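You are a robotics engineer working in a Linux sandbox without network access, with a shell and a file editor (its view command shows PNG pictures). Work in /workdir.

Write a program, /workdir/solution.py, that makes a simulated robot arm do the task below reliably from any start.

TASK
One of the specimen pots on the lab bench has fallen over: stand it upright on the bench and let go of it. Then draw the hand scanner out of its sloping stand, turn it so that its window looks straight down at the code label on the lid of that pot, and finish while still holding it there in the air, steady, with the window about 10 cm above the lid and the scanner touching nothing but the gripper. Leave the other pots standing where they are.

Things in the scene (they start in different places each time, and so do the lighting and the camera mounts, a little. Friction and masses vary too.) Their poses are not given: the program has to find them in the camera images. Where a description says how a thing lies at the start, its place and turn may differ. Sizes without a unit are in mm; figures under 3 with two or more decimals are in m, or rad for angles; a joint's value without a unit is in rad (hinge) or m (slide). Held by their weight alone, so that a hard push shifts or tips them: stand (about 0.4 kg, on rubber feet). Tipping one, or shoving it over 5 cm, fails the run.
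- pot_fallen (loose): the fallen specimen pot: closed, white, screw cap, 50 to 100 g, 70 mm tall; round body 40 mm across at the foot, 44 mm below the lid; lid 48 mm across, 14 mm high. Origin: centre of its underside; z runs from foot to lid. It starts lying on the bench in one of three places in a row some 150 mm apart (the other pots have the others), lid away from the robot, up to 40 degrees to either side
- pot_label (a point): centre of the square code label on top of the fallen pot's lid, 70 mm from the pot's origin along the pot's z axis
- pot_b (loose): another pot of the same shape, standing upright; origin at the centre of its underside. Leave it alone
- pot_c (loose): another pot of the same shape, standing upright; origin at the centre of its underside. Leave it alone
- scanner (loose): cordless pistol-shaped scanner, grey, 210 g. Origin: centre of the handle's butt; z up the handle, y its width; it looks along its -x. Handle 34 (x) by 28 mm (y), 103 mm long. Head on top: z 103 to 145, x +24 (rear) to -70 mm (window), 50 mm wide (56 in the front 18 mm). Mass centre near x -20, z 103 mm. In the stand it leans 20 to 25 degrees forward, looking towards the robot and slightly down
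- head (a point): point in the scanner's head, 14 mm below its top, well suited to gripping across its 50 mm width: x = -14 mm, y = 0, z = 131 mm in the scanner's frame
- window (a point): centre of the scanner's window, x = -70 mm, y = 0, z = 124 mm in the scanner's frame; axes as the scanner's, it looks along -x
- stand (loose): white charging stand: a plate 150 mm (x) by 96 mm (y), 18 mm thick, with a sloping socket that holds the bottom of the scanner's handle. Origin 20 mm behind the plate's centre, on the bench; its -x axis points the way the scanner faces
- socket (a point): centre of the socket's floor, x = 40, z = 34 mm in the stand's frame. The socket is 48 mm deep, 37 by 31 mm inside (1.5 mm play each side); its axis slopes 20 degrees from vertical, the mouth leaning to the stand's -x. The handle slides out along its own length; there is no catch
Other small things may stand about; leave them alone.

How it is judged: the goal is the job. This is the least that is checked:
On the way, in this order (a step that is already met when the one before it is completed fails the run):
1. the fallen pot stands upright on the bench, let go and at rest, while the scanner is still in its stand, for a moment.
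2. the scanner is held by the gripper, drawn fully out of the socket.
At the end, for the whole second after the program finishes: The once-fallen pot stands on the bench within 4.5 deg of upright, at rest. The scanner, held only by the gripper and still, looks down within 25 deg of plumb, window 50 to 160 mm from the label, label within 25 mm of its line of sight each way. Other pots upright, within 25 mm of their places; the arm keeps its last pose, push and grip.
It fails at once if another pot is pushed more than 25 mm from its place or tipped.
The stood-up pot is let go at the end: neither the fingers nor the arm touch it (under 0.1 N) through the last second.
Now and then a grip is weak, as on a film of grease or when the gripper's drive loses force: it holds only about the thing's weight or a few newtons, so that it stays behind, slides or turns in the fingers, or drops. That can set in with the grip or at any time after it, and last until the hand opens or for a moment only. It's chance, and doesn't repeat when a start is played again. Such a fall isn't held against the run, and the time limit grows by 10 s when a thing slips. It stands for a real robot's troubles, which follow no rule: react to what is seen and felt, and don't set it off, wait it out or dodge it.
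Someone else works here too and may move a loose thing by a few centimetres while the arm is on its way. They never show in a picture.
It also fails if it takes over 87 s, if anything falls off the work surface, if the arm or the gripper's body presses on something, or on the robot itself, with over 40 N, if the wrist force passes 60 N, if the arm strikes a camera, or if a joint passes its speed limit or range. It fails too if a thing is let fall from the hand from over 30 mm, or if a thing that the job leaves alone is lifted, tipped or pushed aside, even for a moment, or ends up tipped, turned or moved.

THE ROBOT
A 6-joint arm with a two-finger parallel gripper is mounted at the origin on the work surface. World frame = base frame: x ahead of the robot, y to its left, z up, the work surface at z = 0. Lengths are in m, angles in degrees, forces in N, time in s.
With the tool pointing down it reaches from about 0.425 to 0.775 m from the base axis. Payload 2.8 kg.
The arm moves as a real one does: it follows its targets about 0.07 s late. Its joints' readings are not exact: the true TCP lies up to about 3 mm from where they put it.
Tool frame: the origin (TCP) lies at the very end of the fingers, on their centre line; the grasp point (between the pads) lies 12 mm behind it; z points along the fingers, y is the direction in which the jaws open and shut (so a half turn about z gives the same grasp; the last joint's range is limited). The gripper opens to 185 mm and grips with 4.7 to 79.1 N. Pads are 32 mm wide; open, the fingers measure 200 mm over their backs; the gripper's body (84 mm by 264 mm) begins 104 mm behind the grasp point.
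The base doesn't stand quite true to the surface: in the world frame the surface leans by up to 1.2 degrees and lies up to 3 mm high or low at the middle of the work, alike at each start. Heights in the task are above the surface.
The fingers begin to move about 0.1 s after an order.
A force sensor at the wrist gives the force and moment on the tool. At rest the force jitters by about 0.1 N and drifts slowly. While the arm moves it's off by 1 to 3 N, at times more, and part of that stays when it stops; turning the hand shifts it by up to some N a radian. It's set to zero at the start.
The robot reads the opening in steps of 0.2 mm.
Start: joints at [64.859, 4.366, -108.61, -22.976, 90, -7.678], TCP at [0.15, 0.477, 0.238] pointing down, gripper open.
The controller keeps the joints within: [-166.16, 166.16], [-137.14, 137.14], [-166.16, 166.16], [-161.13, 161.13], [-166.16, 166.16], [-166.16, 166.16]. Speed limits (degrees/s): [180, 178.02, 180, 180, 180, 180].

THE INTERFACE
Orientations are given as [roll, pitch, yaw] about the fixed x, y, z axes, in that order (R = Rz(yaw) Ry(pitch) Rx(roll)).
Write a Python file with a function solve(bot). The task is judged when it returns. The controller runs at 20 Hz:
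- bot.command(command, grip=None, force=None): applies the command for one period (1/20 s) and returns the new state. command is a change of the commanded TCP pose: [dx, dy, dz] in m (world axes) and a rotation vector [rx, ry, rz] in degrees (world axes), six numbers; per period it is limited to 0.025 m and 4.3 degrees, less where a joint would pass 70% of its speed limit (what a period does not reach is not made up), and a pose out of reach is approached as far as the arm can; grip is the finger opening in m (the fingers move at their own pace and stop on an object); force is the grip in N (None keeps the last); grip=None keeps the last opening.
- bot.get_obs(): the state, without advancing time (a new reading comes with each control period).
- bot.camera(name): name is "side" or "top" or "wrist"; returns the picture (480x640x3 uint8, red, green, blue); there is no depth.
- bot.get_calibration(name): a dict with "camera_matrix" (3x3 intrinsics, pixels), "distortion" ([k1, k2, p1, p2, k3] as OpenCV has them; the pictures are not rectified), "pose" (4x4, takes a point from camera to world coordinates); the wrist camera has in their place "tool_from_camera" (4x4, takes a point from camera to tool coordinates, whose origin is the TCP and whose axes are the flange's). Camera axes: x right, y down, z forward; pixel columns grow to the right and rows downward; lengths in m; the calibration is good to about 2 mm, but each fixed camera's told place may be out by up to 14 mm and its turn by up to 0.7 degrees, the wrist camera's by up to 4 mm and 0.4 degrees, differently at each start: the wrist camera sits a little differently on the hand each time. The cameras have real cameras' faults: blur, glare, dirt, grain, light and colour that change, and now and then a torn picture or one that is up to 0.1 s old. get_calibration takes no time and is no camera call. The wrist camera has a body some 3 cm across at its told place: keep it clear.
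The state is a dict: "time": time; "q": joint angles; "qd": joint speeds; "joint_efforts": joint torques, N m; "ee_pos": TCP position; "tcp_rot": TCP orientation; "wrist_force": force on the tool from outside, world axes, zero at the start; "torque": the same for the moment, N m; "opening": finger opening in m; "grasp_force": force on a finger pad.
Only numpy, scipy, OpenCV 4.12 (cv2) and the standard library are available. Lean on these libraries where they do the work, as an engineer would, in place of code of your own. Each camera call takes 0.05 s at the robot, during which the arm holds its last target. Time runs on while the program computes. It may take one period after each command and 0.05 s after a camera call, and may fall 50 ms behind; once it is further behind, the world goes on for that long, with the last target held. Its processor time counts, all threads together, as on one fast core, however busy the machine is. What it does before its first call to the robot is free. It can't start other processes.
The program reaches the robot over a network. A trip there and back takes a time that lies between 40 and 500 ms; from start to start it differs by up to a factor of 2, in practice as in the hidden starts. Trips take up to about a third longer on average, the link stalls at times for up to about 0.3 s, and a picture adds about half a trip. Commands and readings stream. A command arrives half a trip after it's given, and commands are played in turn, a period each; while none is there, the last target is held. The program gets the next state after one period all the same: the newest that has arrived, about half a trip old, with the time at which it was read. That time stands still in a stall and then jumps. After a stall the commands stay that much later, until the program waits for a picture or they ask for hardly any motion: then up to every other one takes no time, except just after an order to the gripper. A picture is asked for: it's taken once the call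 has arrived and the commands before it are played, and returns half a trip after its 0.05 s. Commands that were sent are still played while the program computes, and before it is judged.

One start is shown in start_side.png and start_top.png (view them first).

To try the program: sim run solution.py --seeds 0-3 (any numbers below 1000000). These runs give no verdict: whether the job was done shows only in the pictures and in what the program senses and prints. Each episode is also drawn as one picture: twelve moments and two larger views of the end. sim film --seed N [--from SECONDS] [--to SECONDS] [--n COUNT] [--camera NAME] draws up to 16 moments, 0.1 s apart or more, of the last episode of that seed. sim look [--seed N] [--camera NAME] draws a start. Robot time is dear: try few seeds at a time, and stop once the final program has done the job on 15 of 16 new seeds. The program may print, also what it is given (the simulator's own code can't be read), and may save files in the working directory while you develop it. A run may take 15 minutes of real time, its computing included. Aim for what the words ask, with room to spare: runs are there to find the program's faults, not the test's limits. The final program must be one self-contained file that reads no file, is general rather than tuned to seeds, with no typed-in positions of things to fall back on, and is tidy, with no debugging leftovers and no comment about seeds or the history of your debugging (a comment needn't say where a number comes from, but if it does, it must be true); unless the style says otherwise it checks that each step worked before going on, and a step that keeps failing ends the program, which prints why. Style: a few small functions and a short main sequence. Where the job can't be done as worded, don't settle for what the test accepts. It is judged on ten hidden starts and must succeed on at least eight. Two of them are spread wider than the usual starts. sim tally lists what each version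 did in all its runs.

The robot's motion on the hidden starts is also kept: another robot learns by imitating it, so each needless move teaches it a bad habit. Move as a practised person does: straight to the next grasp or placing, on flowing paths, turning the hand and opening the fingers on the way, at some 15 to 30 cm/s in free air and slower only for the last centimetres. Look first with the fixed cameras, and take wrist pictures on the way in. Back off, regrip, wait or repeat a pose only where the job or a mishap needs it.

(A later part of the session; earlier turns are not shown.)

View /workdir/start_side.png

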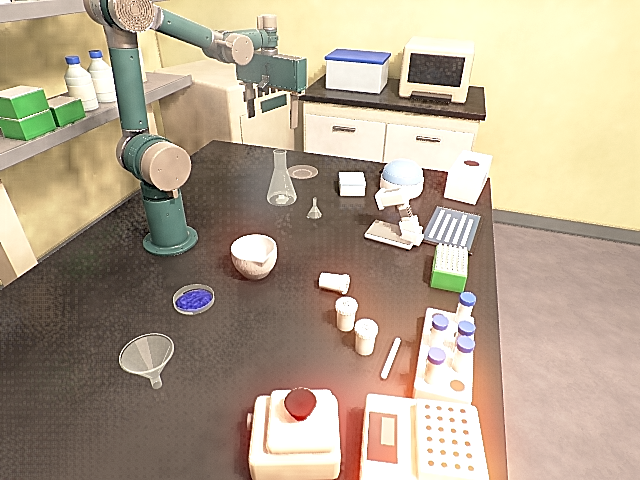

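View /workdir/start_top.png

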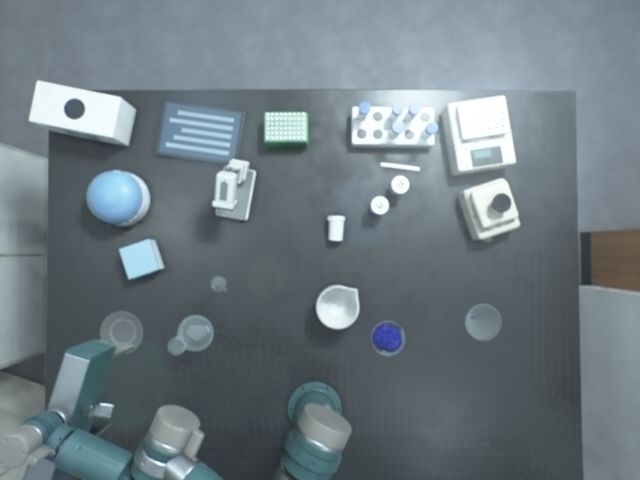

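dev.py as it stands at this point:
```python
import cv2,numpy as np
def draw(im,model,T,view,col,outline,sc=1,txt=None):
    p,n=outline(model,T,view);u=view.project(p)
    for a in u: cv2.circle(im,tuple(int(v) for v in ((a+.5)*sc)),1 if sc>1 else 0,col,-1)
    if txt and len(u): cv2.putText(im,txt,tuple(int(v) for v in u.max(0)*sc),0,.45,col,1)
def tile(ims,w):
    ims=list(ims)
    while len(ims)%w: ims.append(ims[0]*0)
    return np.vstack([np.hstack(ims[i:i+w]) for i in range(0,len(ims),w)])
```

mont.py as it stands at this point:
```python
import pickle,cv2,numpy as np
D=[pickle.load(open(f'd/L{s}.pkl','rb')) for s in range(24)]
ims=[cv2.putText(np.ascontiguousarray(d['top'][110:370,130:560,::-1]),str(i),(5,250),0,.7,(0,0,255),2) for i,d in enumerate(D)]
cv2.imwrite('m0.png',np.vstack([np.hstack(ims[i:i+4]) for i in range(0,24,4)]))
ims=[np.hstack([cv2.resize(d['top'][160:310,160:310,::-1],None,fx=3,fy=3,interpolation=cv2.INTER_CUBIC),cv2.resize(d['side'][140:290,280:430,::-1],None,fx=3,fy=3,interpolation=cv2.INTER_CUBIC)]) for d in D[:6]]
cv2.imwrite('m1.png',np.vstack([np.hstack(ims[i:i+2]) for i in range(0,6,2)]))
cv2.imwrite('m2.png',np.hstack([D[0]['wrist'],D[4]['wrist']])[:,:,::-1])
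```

```bash
cd /workdir; cat > solution.py <<'E'
"""Stand the fallen pot up, then hold the scanner over its label.

Things are found by fitting their outlines to the pictures: roughly with the fixed cameras,
exactly with the wrist camera. Hand poses are chosen for reach, clearance and short travel.
Poses are 4x4 matrices; a "hold" is the pose of the tool in the frame of the thing it grips.
"""
import itertools

import cv2
import numpy as np
from scipy import ndimage
from scipy.optimize import least_squares
from scipy.spatial import ConvexHull
from scipy.spatial.transform import Rotation

inv, norm = np.linalg.inv, np.linalg.norm
UP, STILL = np.array([0, 0, 1.0]), np.zeros(3)


class Failure(Exception):
    """The job cannot go on."""


# ---------------------------------------------------------------- shapes

def pose(xyz=STILL, yaw=0, pitch=0, roll=0):
    T = np.eye(4)
    T[:3, :3] = Rotation.from_euler("ZYX", [yaw, pitch, roll], degrees=True).as_matrix()
    T[:3, 3] = xyz
    return T


def apply(T, points):
    return np.asarray(points) @ T[:3, :3].T + T[:3, 3]


def angle(a, b):
    return np.degrees(np.arccos(np.clip(a @ b, -1, 1)))


def box(x, y, z, chamfer=0):
    """Corners of a box, given by its extents in mm."""
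    corners = np.array(list(itertools.product(x, y, z)), float)
    inward = np.sign(corners.mean(0) - corners) * chamfer
    return np.vstack([corners + inward * (1 - axis) for axis in np.eye(3)]) / 1000


def lathe(*rings):
    """Points of a round body, given by rings (radius, z) in mm."""
    a = np.linspace(0, 2 * np.pi, 32, endpoint=False)
    return np.vstack([np.c_[r * np.cos(a), r * np.sin(a), z + 0 * a] for r, z in rings]) / 1000


def part(points, shade=1):
    """A convex piece of a model. Shade 1 looks lighter than its surroundings, -1 darker, 0 only hides."""
    return points, np.unique(ConvexHull(points).equations.round(6), axis=0), shade


def moved(T, model):
    return [(apply(T, points), planes @ inv(T), shade) for points, planes, shade in model]


def corners(model):
    return np.vstack([points for points, _, _ in model])


def middle(model, T):
    return apply(T, (corners(model).min(0) + corners(model).max(0)) / 2)


BENCH = pose((0, 0, -0.0005), roll=0.56)  # the bench's plane, measured by touching it
FLANGE = [part(lathe((85, 0), (85, 12))), part(box((-100, -15), (-100, 100), (0, 20)), 0)]
POT = [part(lathe((20, 0), (22, 56))), part(lathe((24, 56), (24, 70)))]
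LYING = pose((-0.035, 0, 0.02), pitch=86)  # resting on the rims of foot and lid
SCANNER = [part(box((-54, 22), (-25, 25), (103, 145), 6)), part(box((-70, -54), (-28, 28), (100, 148), 3)),
           part(box((-17, 17), (-14, 14), (0, 104), 3), 0), part(box((-48, 2), (-10, 10), (145, 145.3)), -1)]
STAND = [part(box((-95, 55), (-48, 48), (0, 18), 3)), part(box((15, 75), (-25, 25), (18, 36)), 0),
         part(apply(pose((0.04, 0, 0.034), pitch=-20), box((-24, 24), (-21, 21), (-10, 48))), 0)]
DOCKED = pose((0.0415, 0, 0.035), pitch=-23)
STATION = STAND + moved(DOCKED, SCANNER)
FINGER = [part(box((-18, 18), (-4.5, 6), (-160, 1)), 0)]
PALM = [part(box((-44, 44), (-132, 132), (-190, -156)), 0)]
AIMED = pose((0, 0, 0.07 + 0.10), pitch=-90) @ pose((0.07, 0, -0.124))  # the scanner over a pot's origin


def hold(point, **turn):
    """Tool pose with the grasp point at a point of the thing."""
    return pose(point, **turn) @ pose((0, 0, 0.012))


# ---------------------------------------------------------------- seeing

class View:
    """A picture with its projection and its edges."""

    def __init__(self, image, K, camera, hidden_by=(), blur=1.0):
        self.image, self.K, self.camera, self.hidden_by = image, K, camera, list(hidden_by)
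        self.P, self.eye = K @ inv(camera)[:3], camera[:3, 3]
        tone = np.sqrt(cv2.cvtColor(image, cv2.COLOR_RGB2GRAY).astype(np.float32) * 255 + 2000)
        self.fine, self.coarse = self.edges(tone, blur), self.edges(tone, 1.8 * blur)

    @staticmethod
    def edges(tone, sigma):
        smooth = cv2.GaussianBlur(tone, (0, 0), sigma)
        gx, gy = (cv2.Sobel(smooth, cv2.CV_32F, dx, 1 - dx, scale=sigma / 8) for dx in (1, 0))
        size = np.sqrt(gx * gx + gy * gy + 5 ** 2)
        return cv2.merge([gx / size, gy / size, size])

    def project(self, points):
        h = apply(self.P, points)
        return h[..., :2] / h[..., 2:]


def sample(image, pixels):
    return cv2.remap(image, pixels.astype(np.float32), None, cv2.INTER_LINEAR, borderMode=cv2.BORDER_REPLICATE)


def outline(model, T, view, count=130):
    """The visible outline: world points, and the image directions in which it gets lighter there."""
    parts, loops, points, normals, shades = moved(T, model), [], [], [], []
    for vertices, _, shade in parts:
        pixels = view.project(vertices)
        loop = cv2.convexHull(pixels.astype(np.float32), returnPoints=False)[:, 0]
        sides = np.diff(pixels[np.r_[loop, loop[0]]], axis=0)
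        if shade:
            loops.append((vertices[np.r_[loop, loop[0]]], sides, np.r_[0, np.cumsum(norm(sides, axis=1))], shade))
    spacing = sum(arc[-1] for _, _, arc, _ in loops) / count
    for vertices, sides, arc, shade in loops:
        s = np.arange(spacing / 2, arc[-1], spacing)
        side = sides[np.searchsorted(arc, s) - 1]
        points.append(np.stack([np.interp(s, arc, c) for c in vertices.T], 1))
        normals.append(shade * side[:, ::-1] * [-1, 1] / norm(side, axis=1)[:, None])
        shades.append(np.full(len(s), shade))
    points, normals, shades = map(np.concatenate, (points, normals, shades))
    pixels = view.project(points)
    seen = ((pixels > 3) & (pixels < [636, 476])).all(1)
    for _, planes, shade in parts + view.hidden_by:  # drop what is hidden, or light against a light part just behind
        height = points @ planes[:, :3].T + planes[:, 3] + 0.0002
        slope = (view.eye - points) @ planes[:, :3].T + 1e-12
        enter = np.where(slope < 0, -height / slope, -1).max(1)
        leave = np.where(slope > 0, -height / slope, 1).min(1)
        behind = 0.05 / norm(view.eye - T[:3, 3]) * (shades > 0) * (shade > 0)
        seen &= np.maximum(enter, -behind) >= leave
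    return points[seen], normals[seen]


def search(model, view, poses, shifts, keep):
    """The few best of all poses, each moved by all shifts, by how well the picture's edges follow the outline."""
    scores = np.zeros((len(poses), len(shifts)))
    moves = (shifts @ view.P[:, :3].T).astype(np.float32)
    for row, T in zip(scores, poses):
        points, normals = (a.astype(np.float32) for a in outline(model, T, view, 64))
        if len(points) > 10:
            u, v, w = (m[:, None] + h for m, h in zip(moves.T, apply(view.P, points).astype(np.float32).T))
            g = cv2.remap(view.coarse, u / w, v / w, cv2.INTER_NEAREST)
            row[:] = (g[..., 0] @ normals[:, 0] + g[..., 1] @ normals[:, 1]) / len(points)
    best = scores.max(0)
    for _ in range(keep):
        i = best.argmax()
        yield pose(shifts[i]) @ poses[scores[:, i].argmax()]
        best[norm(shifts - shifts[i], axis=1) < 0.025] = -1


def fit(model, view, T, freedom, frame):
    """Pull the outline onto the edges; gives (quality 0..1, pose).

    freedom is the likely error along (mm) and about (degrees) the axes of frame."""
    centre = middle(model, T)
    basis = (np.kron(np.eye(2), frame[:3, :3]) * freedom * np.repeat([0.001, np.pi / 180], 3))[:, np.flatnonzero(freedom)]

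    def motion(x):
        M = np.eye(4)
        M[:3, :3] = cv2.Rodrigues(basis[3:] @ x)[0]
        M[:3, 3] = basis[:3] @ x + centre - M[:3, :3] @ centre
        return M

    def misfit(x):
        return np.r_[weight * ((view.project(apply(motion(x), local)) - trials[pick]) * normals).sum(1), x]

    x = np.zeros(basis.shape[1])
    for reach in (6, 4, 2.5, 1.5):
        points, normals = outline(model, motion(x) @ T, view)
        if len(points) < 20:
            return 0, T
        steps = np.linspace(-1, 1, 13)
        trials = view.project(points)[:, None] + reach * steps[:, None] * normals[:, None]
        g = sample(view.fine, trials)
        agreement = (g[..., :2] * normals[:, None]).sum(2)
        pick = np.arange(len(points)), (agreement * np.sqrt(g[..., 2]) * (1 - 0.4 * steps ** 2)).argmax(1)
        weight, local = agreement[pick].clip(0) ** 2, apply(inv(motion(x)), points)
        x = least_squares(misfit, x, loss="soft_l1", f_scale=0.7, max_nfev=3).x
    return agreement[:, 4:9].max(1).clip(0).mean(), motion(x) @ T


def grid(x, y, step, frame=BENCH):
    """Shifts of up to x and y in a frame's xy plane."""
    X, Y = np.meshgrid(*(step * np.arange(-round(r / step), round(r / step) + 1) for r in (x, y)))
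    return np.c_[X.ravel(), Y.ravel()] @ frame[:3, :2].T


def turned(T, point, axis, angles):
    """A pose turned by each of some angles about a line."""
    turns = np.tile(np.eye(4), (len(angles), 1, 1))
    turns[:, :3, :3] = Rotation.from_rotvec(np.outer(angles, axis), degrees=True).as_matrix()
    return pose(point) @ turns @ pose(-point) @ T


def locate(model, view, T, reach, turn, keep=2, freedom=(20, 20, 0, 0, 0, 15)):
    """Fits, best first, of a thing resting on the bench within reach (x, y) and turn of a guess."""
    step = 0.006 * norm(view.eye - T[:3, 3]) ** 0.6
    poses = turned(T, middle(model, T), BENCH[:3, 2], np.linspace(-turn, turn, 1 + 2 * (turn // 9)))
    fits = [fit(model, view, guess, freedom, BENCH) for guess in search(model, view, poses, grid(*reach, step), keep)]
    return sorted(fits, key=lambda f: -f[0])


def confirmed(model, views, T, reach, turn, keep):
    """Like locate, with both fixed cameras: each proposes places and the other gives its opinion."""
    found = []
    for view, other in (views, views[::-1]):
        for quality, guess in locate(model, view, T, reach, turn, keep):
            second, there = locate(model, other, guess, (0.035, 0.035), 0, 1)[0]
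            (top_quality, from_top), (_, from_side) = [(quality, guess), (second, there)][::1 if view is views[0] else -1]
            found.append(((quality + second) / 2, from_top if top_quality > 0.55 else from_side))
    return sorted(found, key=lambda f: -f[0])


def camera_error(top):
    """The shift that takes what the top camera tells to where it is, from the robot's own teal base flange."""
    red, green, _ = cv2.split(top.image.astype(np.float32) + 20)
    teal = cv2.cvtColor(np.clip(100 + 400 * np.log(green / red), 0, 255).astype(np.uint8), cv2.COLOR_GRAY2RGB)
    quality, T = locate(FLANGE, View(teal, top.K, top.camera), BENCH, (0.035, 0.035), 0, 1, (20, 20, 0, 0, 0, 0))[0]
    return -T[:3, 3] * [1, 1, 0] * (quality > 0.5)


def in_hand(model, view, tool, held):
    """(quality, hold) of a gripped thing, which may have slid or turned between the pads."""
    pads = tool @ pose((0, 0, -0.012), roll=90)
    poses = turned(tool @ inv(held), pads[:3, 3], pads[:3, 2], np.arange(-96, 97, 6))
    guesses = [tool @ inv(held), *search(model, view, poses, grid(0.021, 0.021, 0.003, pads), 2)]
    fits = [fit(model, view, T, (4, 4, 3, 1, 1, 5), pads) for T in guesses]
    quality, T = max(fits, key=lambda f: f[0] + 0.08 * (f is fits[0]))
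    return quality, inv(T) @ tool


# ---------------------------------------------------------------- reach and clearance

SHOULDER, OFFSET, UPPER, FORE, WRIST, TOOL = 0.2636, 0.0668, 0.3639, 0.2775, 0.2123, 0.2797
TOOL_AXES = np.array([[0, -1, 0], [0, 0, -1], [1, 0, 0.0]])
JOINT_LOW, JOINT_HIGH = np.array([[-150, -60, -140, -145, 28, -150], [150, 110, -28, 145, 152, 150]])  # comfortable


def joints(T):
    """For tool poses: joint angles (degrees), how far out of reach, and points along the wrist."""
    centre = T[:, :3, 3] - TOOL * T[:, :3, 2]
    radius = np.sqrt(np.maximum(centre[:, 0] ** 2 + centre[:, 1] ** 2 - OFFSET ** 2, 1e-6))
    q1 = np.arctan2(centre[:, 1], centre[:, 0]) - np.arctan2(OFFSET, radius)
    base = Rotation.from_euler("z", q1[:, None])
    pitch, q5, q6 = (base.inv() * Rotation.from_matrix(T[:, :3, :3] @ TOOL_AXES.T)).as_euler("YZY").T
    pitch = (pitch + np.pi / 2) % (2 * np.pi) - np.pi / 2
    link = WRIST * np.c_[np.sin(pitch), 0 * pitch, np.cos(pitch)]
    r, h = radius - link[:, 0], centre[:, 2] - link[:, 2] - SHOULDER
    cosine = (r * r + h * h - UPPER ** 2 - FORE ** 2) / (2 * UPPER * FORE)
    q3 = -np.arccos(cosine.clip(-1, 1))
    q2 = np.arctan2(r, h) + np.arctan2(FORE * np.sin(q3), UPPER + FORE * np.cos(q3))
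    wrist = [centre - base.apply(link * k + [0, side, 0]) for k, side in ((0, 0), (0.5, 0), (1, 0), (1, 0.09))]
    return np.degrees(np.c_[q1, q2, q3, pitch - q2 + q3, q5, -q6]), (abs(cosine) - 1).clip(0), np.stack(wrist, 1)


def tool_rotation(q):
    wrist = Rotation.from_euler("YZY", np.c_[q[:, 1] - q[:, 2] + q[:, 3], q[:, 4], -q[:, 5]], degrees=True)
    return (Rotation.from_euler("z", q[:, :1], degrees=True) * wrist).as_matrix() @ TOOL_AXES


class Space:
    """The free room over the bench, from a map of heights."""
    CELL, ORIGIN, SHAPE = 0.005, np.array([0.1, -0.85]), (340, 190)
    LEVELS = (0.025, 0.05, 0.073, 0.09, 0.13, 0.19)
    BODY = np.array([(x, y, z) for x in (-42, 42) for y in range(-132, 133, 33) for z in (-116, -190)]
                    + [(0, -132, -116), (0, 132, -116), (90, 18, -195), (90, 18, -225), (-90, 18, -500)][:4]) / 1000
    FINGERS = np.array(list(itertools.product((-16, 16), (-45, 45), (0, -35, -70)))) / 1000

    def __init__(self, heights, *things):
        self.heights = heights.copy()
        for points, _, _ in (p for model, T in things for p in moved(inv(BENCH) @ T, model)):
            area = self.footprint(points) > 0
            self.heights[area] = np.maximum(self.heights[area], min(points[:, 2].max(), self.LEVELS[-1]))
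        self.distances = []
        for lower in (0,) + self.LEVELS[:-1]:
            taken = (self.heights > lower + 1e-4).astype(np.uint8)
            outside, inside = (cv2.distanceTransform(m, cv2.DIST_L2, 5).clip(0, 200) for m in (1 - taken, taken))
            self.distances.append((outside - inside + taken - 0.5) * self.CELL)

    @classmethod
    def footprint(cls, points):
        hull = cv2.convexHull(np.round((points[:, :2] - cls.ORIGIN) / cls.CELL).astype(np.int32))
        return cv2.fillConvexPoly(np.zeros(cls.SHAPE, np.uint8), hull, 1)

    def gap(self, points):
        """Distance from the nearest thing, for an (n, m, 3) array of points."""
        cells, z = ((points[..., :2] - self.ORIGIN) / self.CELL).astype(np.float32), points[..., 2].astype(np.float32)
        gaps = [(sample(distance, cells), z - np.float32(level)) for distance, level in zip(self.distances, self.LEVELS)]
        return np.min([np.where((d > 0) & (h > 0), np.sqrt(d * d + h * h), np.maximum(d, h)) for d, h in gaps], 0)

    def cost(self, T, margin=0.03, load=np.zeros((0, 3))):
        """Penalty of tool poses for being near things, the bench or a joint's limit; load is in the tool's frame."""
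        q, beyond, wrist = joints(T)
        body, small = ((T[:, :3, :3] @ p.T).transpose(0, 2, 1) + T[:, None, :3, 3]
                       for p in (self.BODY, np.vstack([self.FINGERS, load])))
        gaps = (np.minimum(self.gap(body), body[..., 2]), self.gap(small) + 0.005,
                np.minimum(self.gap(wrist), wrist[..., 2]) - 0.06)
        near = sum(((margin - g.min(1)).clip(0) / 0.01) ** 2 for g in gaps)
        strain = ((np.maximum(JOINT_LOW - q, q - JOINT_HIGH).clip(0) / 3) ** 2).sum(1)
        return near + strain + 1000 * beyond


def clutter(top, *known):
    """Heights of the things that the top picture shows besides the known ones, guessed from their widths."""
    y, x = np.indices(Space.SHAPE) * Space.CELL + Space.ORIGIN[::-1, None, None]
    pixels = top.project(np.dstack([x, y, 0 * x + 0.02]))
    tone = cv2.GaussianBlur(sample(top.image, pixels).max(2), (0, 0), 0.8)
    rims = cv2.morphologyEx(cv2.Canny(tone, 45, 100, L2gradient=True), cv2.MORPH_CLOSE, np.ones((3, 3)))
    taken = ndimage.binary_fill_holes(rims) & (cv2.morphologyEx(tone, cv2.MORPH_TOPHAT, np.ones((45, 45))) > 20)
    for points, _, _ in (p for model, T in known for p in moved(T, model)):
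        shadow = top.eye + (points - top.eye) * (top.eye[2] - 0.02) / (top.eye[2] - points[:, 2:])
        taken &= cv2.dilate(Space.footprint(shadow), np.ones((7, 7))) == 0
    taken = ndimage.binary_opening(taken, np.ones((2, 2)))
    labels, count = ndimage.label(taken)
    widths = 2 * Space.CELL * (ndimage.maximum(ndimage.distance_transform_edt(taken), labels, range(count + 1)) - 0.5)
    return (1.5 * widths).clip(0.02, 0.13)[labels] * taken


# ---------------------------------------------------------------- moving

PERIOD, SPEED, TURN_RATE, JOINT_RATE, ACCELERATION = 0.05, 0.28, 65, 85, 0.55


def route(space, start, goal, leave=STILL, arrive=STILL, load=np.zeros((0, 3))):
    """Poses along a path: straight by leave, an arc over whatever is in the way, straight by arrive."""
    a, b = start[:3, 3] + leave, goal[:3, 3] - arrive
    ahead, behind = (v / (norm(v) + 1e-9) * min(0.1, 0.4 * norm(b - a)) for v in (leave, arrive))
    u = np.linspace(0, 1, 41)[:, None]
    ease = u * u * (3 - 2 * u)
    q0, q1 = joints(np.array([start, goal]))[0]
    arc = np.tile(np.eye(4), (len(u), 1, 1))
    arc[:, :3, :3] = tool_rotation(q0 + ease * (q1 - q0))
    arc[:, :3, 3] = a + ease * (b - a) + 3 * u * (1 - u) * ((1 - u) * ahead - u * behind)
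    if space:
        outward = (a + b) * [1, 1, 0] / norm((a + b)[:2])
        bulges = np.array([z * UP + r * outward for z in np.arange(0, 0.21, 0.02) for r in (0, -0.04, 0.04, 0.08, 0.14)])
        arcs = np.tile(arc, (len(bulges), 1, 1, 1))
        arcs[..., :3, 3] += bulges[:, None] * 16 * (u * (1 - u)) ** 2
        costs = space.cost(arcs.reshape(-1, 4, 4), 0.04, load).reshape(len(bulges), -1)
        arc = arcs[(costs.mean(1) + 6 * norm(bulges, axis=1)).argmin()]
    steps = np.linspace(0, 1, 12, endpoint=False)
    return np.array([*(pose(s * leave) @ start for s in steps), *arc, *(pose(-s * arrive) @ goal for s in steps[::-1])])


def timed(path, gentle):
    """The path, one pose a period: brisk in free air, at the speed gentle (m/s) at either end."""
    turns, places = Rotation.from_matrix(path[:, :3, :3]), path[:, :3, 3]
    lengths = 1e-7 + np.max([norm(np.diff(places, axis=0), axis=1),
                             np.degrees((turns[1:] * turns[:-1].inv()).magnitude()) * SPEED / TURN_RATE,
                             abs(np.diff(joints(path)[0], axis=0)).max(1) * SPEED / JOINT_RATE], 0)
    s = np.r_[0, np.cumsum(lengths)]
    fine = np.linspace(0, s[-1], 400)
    mid = (fine[1:] + fine[:-1]) / 2
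    speed = np.min([np.minimum(np.sqrt(2 * ACCELERATION * d), v + 3 * d) for d, v in zip((mid, s[-1] - mid), gentle)], 0)
    t = np.r_[0, np.cumsum(np.diff(fine) / np.minimum(speed, SPEED))]
    along = ndimage.uniform_filter1d(np.interp(np.arange(-PERIOD, t[-1] + 3 * PERIOD, PERIOD), t, fine), 4, mode="nearest")
    poses = np.stack([np.interp(along, s, c) for c in path.reshape(-1, 16).T], 1).reshape(-1, 4, 4)
    poses[:, :3, :3] = Rotation.from_matrix(poses[:, :3, :3]).as_matrix()
    return poses


class Arm:
    def __init__(self, bot):
        self.bot, self.state = bot, bot.get_obs()
        self.target = self.home = self.tool()
        self.forces, self.holding, self.top_error = [], False, STILL

    def tool(self):
        return pose(self.state["ee_pos"], *self.state["tcp_rot"][::-1])

    def step(self, T=None, **gripper):
        T = self.target if T is None else T
        turn = Rotation.from_matrix(T[:3, :3] @ self.target[:3, :3].T).as_rotvec(degrees=True)
        self.state = self.bot.command(np.r_[T[:3, 3] - self.target[:3, 3], turn], **gripper)
        self.target, self.forces = T, self.forces[-5:] + [self.state["wrist_force"]]

    def wait(self, done, seconds, **gripper):
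        for _ in range(round(seconds / PERIOD)):
            self.step(**gripper)
            if done():
                return True
        return False

    def lost(self):
        return self.holding and self.state["opening"] < 0.02

    def follow(self, poses, bump=15, **gripper):
        """Play poses. False if the load is lost, or if the wrist feels a sudden push (which is then eased)."""
        self.forces = []
        for T in poses:
            self.step(T, **gripper)
            if norm(self.forces[-1] - self.forces[0]) > bump:
                self.step(self.tool())
                return False
            if self.lost():
                return False
        return True

    def move(self, space, goal, leave=STILL, arrive=STILL, load=np.zeros((0, 3)), gentle=(1, 1), **gripper):
        return self.follow(timed(route(space, self.target, goal, leave, arrive, load), gentle), **gripper)

    def look(self, name):
        if abs(self.state["qd"]).max() > 1:
            self.wait(lambda: abs(self.state["qd"]).max() < 1, 0.6)
        image, c = self.bot.camera(name), self.bot.get_calibration(name)
        self.state, K = self.bot.get_obs(), c["camera_matrix"]
        if name != "wrist":
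            camera = pose(self.top_error * (name == "top")) @ c["pose"]
            return View(cv2.undistort(image, K, c["distortion"]), K, camera)
        tool, side = self.tool(), self.state["opening"] / 2 + 0.005
        hand = PALM + moved(pose((0, side, 0)), FINGER) + moved(pose((0, -side, 0), 180), FINGER)
        return View(image, K, tool @ c["tool_from_camera"], moved(tool, hand), 1.3)

    def grip(self, force, width):
        """Close the hand; True if it holds something of about that width firmly."""
        self.wait(lambda: self.state["grasp_force"] > 0.8 * force or self.state["opening"] < 0.01, 1.2, grip=0, force=force)
        self.step()
        self.holding = abs(self.state["opening"] - width) < 0.009 and self.state["grasp_force"] > 0.5 * force
        return self.holding

    def release(self, opening):
        self.holding = False
        if not self.wait(lambda: self.state["opening"] > opening - 0.012, 2, grip=opening):
            raise Failure("the hand does not open")

    def best(self, space, poses, extra=0, load=np.zeros((0, 3))):
        """Index of the tool pose that is clear of things, comfortable and quick to get to."""
        travel = norm(joints(poses)[0] - joints(self.target[None])[0], axis=1) / 40
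        return np.argmin(space.cost(poses, load=load) + travel + extra)


# ---------------------------------------------------------------- the job

TRIES = 4
POT_OPENING, POT_FORCE, SCANNER_OPENING, SCANNER_FORCE = 0.074, 15, 0.09, 45


class Scene:
    """What is known of the things on the bench."""

    def __init__(self, arm):
        for _ in range(TRIES):
            arm.top_error = STILL
            top, side = arm.look("top"), arm.look("side")
            arm.top_error = camera_error(top)
            views = View(top.image, top.K, pose(arm.top_error) @ top.camera), side
            if self.survey(views):
                return
        raise Failure("the fixed cameras do not show the scanner and three pots")

    def survey(self, views):
        centre, reach = BENCH @ pose((0.56, 0, 0)), (0.23, 0.5)
        quality, self.stand = confirmed(STATION, views, centre @ pose((0, 0.15, 0), 10), (0.23, 0.35), 63, 2)[0]
        found = [(q, T, False) for q, T in confirmed(POT, views, centre, reach, 0, 4)]
        found += [(q, T, True) for q, T in confirmed(POT, views, centre @ LYING, reach, 72, 4)]
        pots, places = {False: [], True: []}, [(middle(STATION, self.stand), 0.08)]
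        for q, T, lying in sorted(found, key=lambda f: -f[0]):
            if q > 0.5 and len(pots[lying]) < 2 - lying and all(norm((middle(POT, T) - p)[:2]) > r for p, r in places):
                pots[lying].append(T)
                places.append((middle(POT, T), 0.045))
        if quality < 0.35 or len(places) < 4:
            return False
        self.pot, others = pots[True][0], [(POT, T) for T in pots[False]]
        self.others = pots[False]
        self.heights = Space(clutter(views[0], (STATION, self.stand), (POT, self.pot), *others), *others).heights
        return True

    def space(self, pot=True, scanner=True):
        return Space(self.heights, (STATION if scanner else STAND, self.stand), *[(POT, self.pot)] * pot)


def backed(T, distance):
    return T @ pose((0, 0, -distance))


def pot_grasp(arm, scene):
    """Across the lid, the hand leaning over the lid's end, so that it need not lie flat once the pot stands."""
    axis = scene.pot[:3, 2]
    lid, yaw = apply(scene.pot, (0, 0, 0.059)) + 0.004 * UP, np.degrees(np.arctan2(axis[1], axis[0]))
    options = list(itertools.product(range(5, 46, 5), (0, 180)))
    poses = np.array([hold(lid, yaw=yaw, pitch=lean, roll=180) @ pose(yaw=flip) for lean, flip in options])
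    space = scene.space(pot=False)
    extra = [((lean - 38) / 11) ** 2 + flip / 90 for lean, flip in options] + space.cost(backed(poses, 0.075))
    return poses[arm.best(space, poses, extra)]


def pick_pot(arm, scene, leave):
    grasp = pot_grasp(arm, scene)
    arm.move(scene.space(), backed(grasp, 0.075), leave, 0.01 * grasp[:3, 2], grip=POT_OPENING)
    for _ in range(2):
        quality, T = locate(POT, arm.look("wrist"), scene.pot, (0.06, 0.06), 36)[0]
        if quality > 0.55:
            break
    else:
        return None
    shifted, before, scene.pot = norm(T[:3, 3] - scene.pot[:3, 3]) > 0.015, scene.pot, T
    grasp = pot_grasp(arm, scene)
    if arm.move(None, grasp, arrive=0.055 * grasp[:3, 2], gentle=(1, 0.04)) and arm.grip(POT_FORCE, 0.047):
        return inv(scene.pot) @ grasp


def pot_place(arm, scene, held):
    """A free spot near the hand, and the heading from which to set the pot down on it."""
    space, here = scene.space(pot=False), inv(BENCH) @ arm.target @ inv(held)
    spots = apply(BENCH, middle(POT, here) * [1, 1, 0]) + grid(0.2, 0.24, 0.02)
    room = space.gap(spots[:, None] + 0.01 * UP)[:, 0]
    extra = ((0.085 - room).clip(0) / 0.012) ** 2 + 12 * norm(spots - spots.mean(0), axis=1)
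    extra += ((abs(norm(spots, axis=1) - 0.57) - 0.09).clip(0) / 0.02) ** 2
    near = np.argsort(extra)[:120]
    headings = turned(pose(roll=0.56) @ held, STILL, BENCH[:3, 2], np.arange(0, 360, 10))
    poses = np.tile(headings, (len(near), 1, 1))
    poses[:, :3, 3] += np.repeat(spots[near], len(headings), 0)
    return poses[arm.best(space, poses, np.repeat(extra[near], len(headings)))]


def set_pot_down(arm, scene, held):
    leave = 0.015 * UP
    for _ in range(TRIES):
        goal = pose(0.02 * UP) @ pot_place(arm, scene, held)
        load = apply(inv(held), corners(POT)[::8])
        if not arm.move(scene.space(pot=False), goal, leave, -0.005 * UP, load, (0.06, 1)):
            return False
        quality, seen = in_hand(POT, arm.look("wrist"), arm.tool(), held)
        if quality > 0.5:
            held = seen
        if angle((goal @ inv(held))[:3, 2], UP) < 9:
            break
    else:
        return False
    height = apply(inv(BENCH) @ goal @ inv(held), corners(POT))[:, 2].min()
    depths = [0.0]
    while depths[-1] < height + 0.007:
        depths.append(depths[-1] + PERIOD * min(0.02 * len(depths), 0.009 + 5 * max(height - 0.004 - depths[-1], 0)))
    arm.follow([pose(-d * UP) @ goal for d in depths[1:]], bump=3)
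    x, y, z = (inv(BENCH) @ arm.target @ inv(held))[:3, 3]
    scene.pot = BENCH @ pose((x, y, 0))
    return not arm.lost()


def scanner_grasp(arm, scene):
    leans = np.arange(15, 51, 5)
    poses = np.array([scene.stand @ DOCKED @ hold((-0.016, 0, 0.122), pitch=lean, roll=180) for lean in leans])
    space = scene.space(scanner=False)
    drawn = pose(0.1 * (scene.stand @ DOCKED)[:3, 2]) @ poses
    return poses[arm.best(space, poses, ((leans - 40) / 12) ** 2 + space.cost(backed(poses, 0.085)) + space.cost(drawn))]


def pick_scanner(arm, scene, leave):
    grasp = scanner_grasp(arm, scene)
    arm.move(scene.space(), backed(grasp, 0.085), leave, 0.01 * grasp[:3, 2], gentle=(0.06, 1))
    for _ in range(2):
        quality, T = locate(STATION, arm.look("wrist"), scene.stand, (0.06, 0.06), 27, 2, (20, 20, 1, 0.3, 0.5, 15))[0]
        if quality > 0.4:
            break
    else:
        return None
    scene.stand = T
    grasp = scanner_grasp(arm, scene)
    if arm.move(None, grasp, arrive=0.06 * grasp[:3, 2], gentle=(1, 0.05), grip=SCANNER_OPENING) and arm.grip(SCANNER_FORCE, 0.05):
        return inv(scene.stand @ DOCKED) @ grasp


def aim(arm, scene, held):
    space = scene.space(scanner=False)
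    load = apply(inv(held), corners(SCANNER)[::3])
    poses = turned(pose(scene.pot[:3, 3]) @ AIMED @ held, scene.pot[:3, 3], UP, np.arange(0, 360, 5))
    looks = poses.copy()
    looks[:, :3, 3] += -0.075 * poses[:, :3, 1] - 0.08 * poses[:, :3, 2] * [1, 1, 0] / norm(poses[0, :2, 2]) + 0.01 * UP
    i = arm.best(space, looks, space.cost(poses, load=load), load)
    if not arm.move(space, looks[i], 0.06 * (scene.stand @ DOCKED)[:3, 2], load=load, gentle=(0.04, 1)):
        return False
    view = arm.look("wrist")
    quality, seen = in_hand(SCANNER, view, arm.tool(), held)
    view.hidden_by += moved(arm.tool() @ inv(seen), [(p, e, 0) for p, e, _ in SCANNER])
    quality, T = locate(POT, view, scene.pot, (0.06, 0.06), 0)[0]
    scene.pot = T
    heading = (poses[i] @ inv(held))[:3, 2]
    goal = pose(scene.pot[:3, 3], np.degrees(np.arctan2(-heading[1], -heading[0]))) @ AIMED @ seen
    arm.move(space, goal, load=load)
    in_hand(SCANNER, arm.look("wrist"), arm.tool(), seen)
    return True


def solve(bot):
    cv2.setNumThreads(1)
    arm = Arm(bot)
    try:
        scene = Scene(arm)
        held = pick_pot(arm, scene, STILL)
        if held is None or not set_pot_down(arm, scene, held):
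            raise Failure("pot")
        arm.release(POT_OPENING + 0.006)
        held = pick_scanner(arm, scene, -0.045 * arm.target[:3, 2])
        if held is None or not aim(arm, scene, held):
            raise Failure("scanner")
    except Failure as why:
        print("Stopped:", why)
E
cat > t3.py <<'E'
from solution import *;from dev import *;import pickle,time,sys,solution
cv2.setNumThreads(1)
class Fake:
    def __init__(s,d):s.d=d;s.n={}
    def get_obs(s):return s.d['obs']
    def camera(s,n):s.n[n]=s.n.get(n,0)+1;return s.d[n+('' if s.n[n]%2 else '2')]
    def get_calibration(s,n):return s.d[n+'_cal']
ims=[]
for s in range(24):
    d=pickle.load(open(f'd/L{s}.pkl','rb'));t=time.time();arm=Arm(Fake(d));sc=Scene(arm);t1=time.time()
    g=pot_grasp(arm,sc);sp=sc.space();p1=route(sp,arm.target,backed(g,.075),STILL,.01*g[:3,2]);t2=time.time();held=inv(sc.pot)@g;arm.target=g
    pl=pot_place(arm,sc,held);sp=sc.space(pot=False);p2=route(sp,g,pose(.02*UP)@pl,.015*UP,-.005*UP,apply(inv(held),corners(POT)[::8]));t3=time.time()
    im=cv2.cvtColor((sc.space().heights*1300).astype('uint8'),8)
    def px(p):return tuple(int(v) for v in (p[:2]-Space.ORIGIN)/Space.CELL)
    for T,c in((g,(0,0,255)),(pl,(0,255,0))):
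        for p in np.vstack([apply(T,Space.BODY),apply(T,Space.FINGERS),joints(T[None])[2][0]]):cv2.circle(im,px(p),0,c,-1)
    sc.pot=pl@inv(held);arm.target=pl;gs=scanner_grasp(arm,sc);p3=route(sc.space(),pl,backed(gs,.085),-.045*pl[:3,2],.01*gs[:3,2])
    for p in (p1,p2,p3):
        for T in p:cv2.circle(im,px(T[:3,3]),0,(255,150,0),-1)
    ims.append(cv2.resize(im.transpose(1,0,2)[::-1,::-1][:,30:-30].copy(),None,fx=1.7,fy=1.7))
    print(s,'t %.2f %.2f %.2f'%(t1-t,t2-t1,t3-t2),arm.bot.n['top'],(arm.top_error[:2]*1e3).round(),'lean',round(angle(-UP,g[:3,2])),'cost',sp.cost(np.array([g,pl])).round(1),joints(pl[None])[0].round(),'pathcost',[sp.cost(p).max().round(1) for p in(p1,p2,p3)],'zmax',[p[:,2,3].max().round(2) for p in(p1,p2,p3)],[len(timed(p,(1,1)))/20 for p in(p1,p2,p3)],round(angle(-UP,gs[:3,2])))
cv2.imwrite('m0.png',tile(ims,4))
E
OMP_NUM_THREADS=1 python3 t3.py
```

View /workdir/m0.png

```text
0 t 0.75 0.04 0.08 1 [-6. -9.] lean 35 cost [0. 0.] [[ -18.   37. -105.  -21.  134. -131.]] pathcost [np.float64(0.0), np.float64(0.0), np.float64(0.0)] zmax [np.float64(0.26), np.float64(0.08), np.float64(0.25)] [3.15, 3.1, 2.8] 17
1 t 0.70 0.03 0.07 1 [ 10. -18.] lean 40 cost [2.9 0. ] [[ -60.   30. -132.  -53.  133. -117.]] pathcost [np.float64(0.0), np.float64(2.9), np.float64(0.0)] zmax [np.float64(0.24), np.float64(0.08), np.float64(0.25)] [3.45, 2.3, 3.25] 17
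2 t 0.69 0.03 0.08 1 [-11.  -5.] lean 25 cost [0.1 0. ] [[ -7.  52. -77.  -4.  37. 131.]] pathcost [np.float64(0.0), np.float64(0.1), np.float64(0.1)] zmax [np.float64(0.24), np.float64(0.08), np.float64(0.25)] [3.9, 2.7, 3.2] 17
3 t 0.68 0.03 0.07 1 [1. 9.] lean 20 cost [9.1 0.1] [[ -56.   45. -108.  -32.  152. -124.]] pathcost [np.float64(1.6), np.float64(9.1), np.float64(7.9)] zmax [np.float64(0.24), np.float64(0.15), np.float64(0.27)] [4.35, 2.4, 3.35] 17
4 t 0.67 0.03 0.08 1 [10. -8.] lean 15 cost [2.1 0. ] [[ -5.  56. -70.  16.  31. 145.]] pathcost [np.float64(0.0), np.float64(2.1), np.float64(7.0)] zmax [np.float64(0.24), np.float64(0.12), np.float64(0.25)] [3.9, 2.65, 3.7] 17
5 t 0.72 0.04 0.09 1 [-1. -7.] lean 45 cost [3.1 0. ] [[ -12.   34.  -99.   -8.  115. -149.]] pathcost [np.float64(2.9), np.float64(3.1), np.float64(0.1)] zmax [np.float64(0.31), np.float64(0.08), np.float64(0.25)] [3.2, 3.1, 3.1] 12
6 t 0.77 0.03 0.11 1 [10.  9.] lean 30 cost [0.2 0. ] [[  23.   40. -121.  -51.   37.  114.]] pathcost [np.float64(0.0), np.float64(0.2), np.float64(24.4)] zmax [np.float64(0.24), np.float64(0.08), np.float64(0.34)] [3.0, 2.55, 2.9] 12
7 t 0.71 0.03 0.08 1 [-1.  7.] lean 20 cost [0.9 0. ] [[  5.  52. -89. -21.  28. 123.]] pathcost [np.float64(0.2), np.float64(0.9), np.float64(15.9)] zmax [np.float64(0.25), np.float64(0.13), np.float64(0.32)] [3.3, 2.6, 3.2] 17
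8 t 0.69 0.03 0.08 1 [2. 4.] lean 35 cost [0. 0.] [[ -47.   34. -115.  -30.  134. -128.]] pathcost [np.float64(0.0), np.float64(0.0), np.float64(0.0)] zmax [np.float64(0.24), np.float64(0.08), np.float64(0.25)] [3.3, 2.4, 2.95] 17
9 t 0.68 0.03 0.08 1 [-14. -10.] lean 25 cost [0.1 0. ] [[ -21.   47.  -91.  -16.  145. -128.]] pathcost [np.float64(0.0), np.float64(0.1), np.float64(33.3)] zmax [np.float64(0.24), np.float64(0.11), np.float64(0.25)] [3.15, 2.6, 2.85] 12
10 t 0.70 0.03 0.08 1 [ 3. -5.] lean 35 cost [0. 0.] [[ 13.  41. -99. -25.  45. 125.]] pathcost [np.float64(0.0), np.float64(0.0), np.float64(0.0)] zmax [np.float64(0.24), np.float64(0.08), np.float64(0.25)] [3.3, 2.6, 3.05] 12
11 t 0.71 0.04 0.08 1 [0. 0.] lean 25 cost [0.  0.3] [[  2.  51. -81.  -7.  36. 131.]] pathcost [np.float64(0.0), np.float64(0.1), np.float64(11.9)] zmax [np.float64(0.25), np.float64(0.13), np.float64(0.32)] [3.7, 2.6, 3.45] 17
12 t 0.69 0.03 0.08 1 [ -2. -12.] lean 20 cost [11.5  0. ] [[ 16.  53. -83. -13.  29. 126.]] pathcost [np.float64(1.9), np.float64(11.5), np.float64(16.3)] zmax [np.float64(0.24), np.float64(0.2), np.float64(0.28)] [3.3, 2.8, 3.3] 17
13 t 0.70 0.03 0.08 1 [-10. -11.] lean 35 cost [0. 0.] [[ 14.  43. -88.  -6.  51. 137.]] pathcost [np.float64(0.0), np.float64(0.0), np.float64(5.0)] zmax [np.float64(0.24), np.float64(0.08), np.float64(0.25)] [3.05, 2.8, 3.15] 17
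14 t 0.68 0.03 0.08 1 [ 2. -8.] lean 40 cost [0. 0.] [[ -55.   33. -118.  -37.  131. -123.]] pathcost [np.float64(0.0), np.float64(0.0), np.float64(0.0)] zmax [np.float64(0.24), np.float64(0.08), np.float64(0.25)] [3.65, 2.3, 2.75] 17
15 t 0.68 0.03 0.08 1 [ 2. -4.] lean 30 cost [0. 0.] [[-13.  47. -95. -29.  38. 119.]] pathcost [np.float64(0.0), np.float64(0.0), np.float64(0.0)] zmax [np.float64(0.24), np.float64(0.09), np.float64(0.25)] [4.05, 2.65, 3.0] 17
16 t 0.68 0.04 0.08 1 [10. 10.] lean 15 cost [3.5 0. ] [[  10.   42. -107.  -14.   28.  138.]] pathcost [np.float64(2.1), np.float64(3.5), np.float64(29.4)] zmax [np.float64(0.24), np.float64(0.09), np.float64(0.25)] [3.3, 2.9, 3.15] 17
17 t 0.70 0.03 0.08 1 [ 15. -14.] lean 35 cost [1. 0.] [[-10.  41. -96. -15.  48. 132.]] pathcost [np.float64(0.0), np.float64(1.0), np.float64(0.0)] zmax [np.float64(0.24), np.float64(0.11), np.float64(0.25)] [3.75, 2.75, 3.35] 12
18 t 0.68 0.03 0.08 1 [-6. -6.] lean 30 cost [0. 0.] [[  1.  48. -89. -18.  40. 125.]] pathcost [np.float64(0.0), np.float64(0.0), np.float64(2.2)] zmax [np.float64(0.24), np.float64(0.09), np.float64(0.25)] [3.65, 2.55, 3.05] 17
19 t 0.71 0.03 0.08 1 [-13.  -8.] lean 10 cost [1.2 0.4] [[ -83.   49.  -89.   11.  154. -151.]] pathcost [np.float64(0.0), np.float64(1.2), np.float64(3.2)] zmax [np.float64(0.24), np.float64(0.1), np.float64(0.29)] [4.25, 2.7, 4.15] 17
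20 t 0.67 0.03 0.08 1 [ 8. 15.] lean 35 cost [0. 0.] [[ -54.   31. -126.  -39.  136. -125.]] pathcost [np.float64(0.0), np.float64(0.0), np.float64(0.0)] zmax [np.float64(0.24), np.float64(0.08), np.float64(0.25)] [3.45, 2.5, 2.6] 17
21 t 0.70 0.03 0.08 1 [ -9. -14.] lean 5 cost [4.2 8.2] [[ 18.  60. -64.  29.  21. 154.]] pathcost [np.float64(0.0), np.float64(8.2), np.float64(19.8)] zmax [np.float64(0.24), np.float64(0.15), np.float64(0.26)] [3.35, 2.7, 3.35] 17
22 t 0.75 0.03 0.08 1 [8. 1.] lean 20 cost [0.  0.4] [[ -14.   51.  -92.  -26.  153. -121.]] pathcost [np.float64(0.0), np.float64(0.3), np.float64(0.4)] zmax [np.float64(0.25), np.float64(0.12), np.float64(0.25)] [3.35, 2.65, 2.8] 17
23 t 0.72 0.03 0.08 1 [-0.  3.] lean 35 cost [0. 0.] [[ -38.   39. -103.  -22.  134. -130.]] pathcost [np.float64(1.9), np.float64(0.0), np.float64(0.0)] zmax [np.float64(0.24), np.float64(0.09), np.float64(0.25)] [3.55, 2.7, 2.75] 17
```

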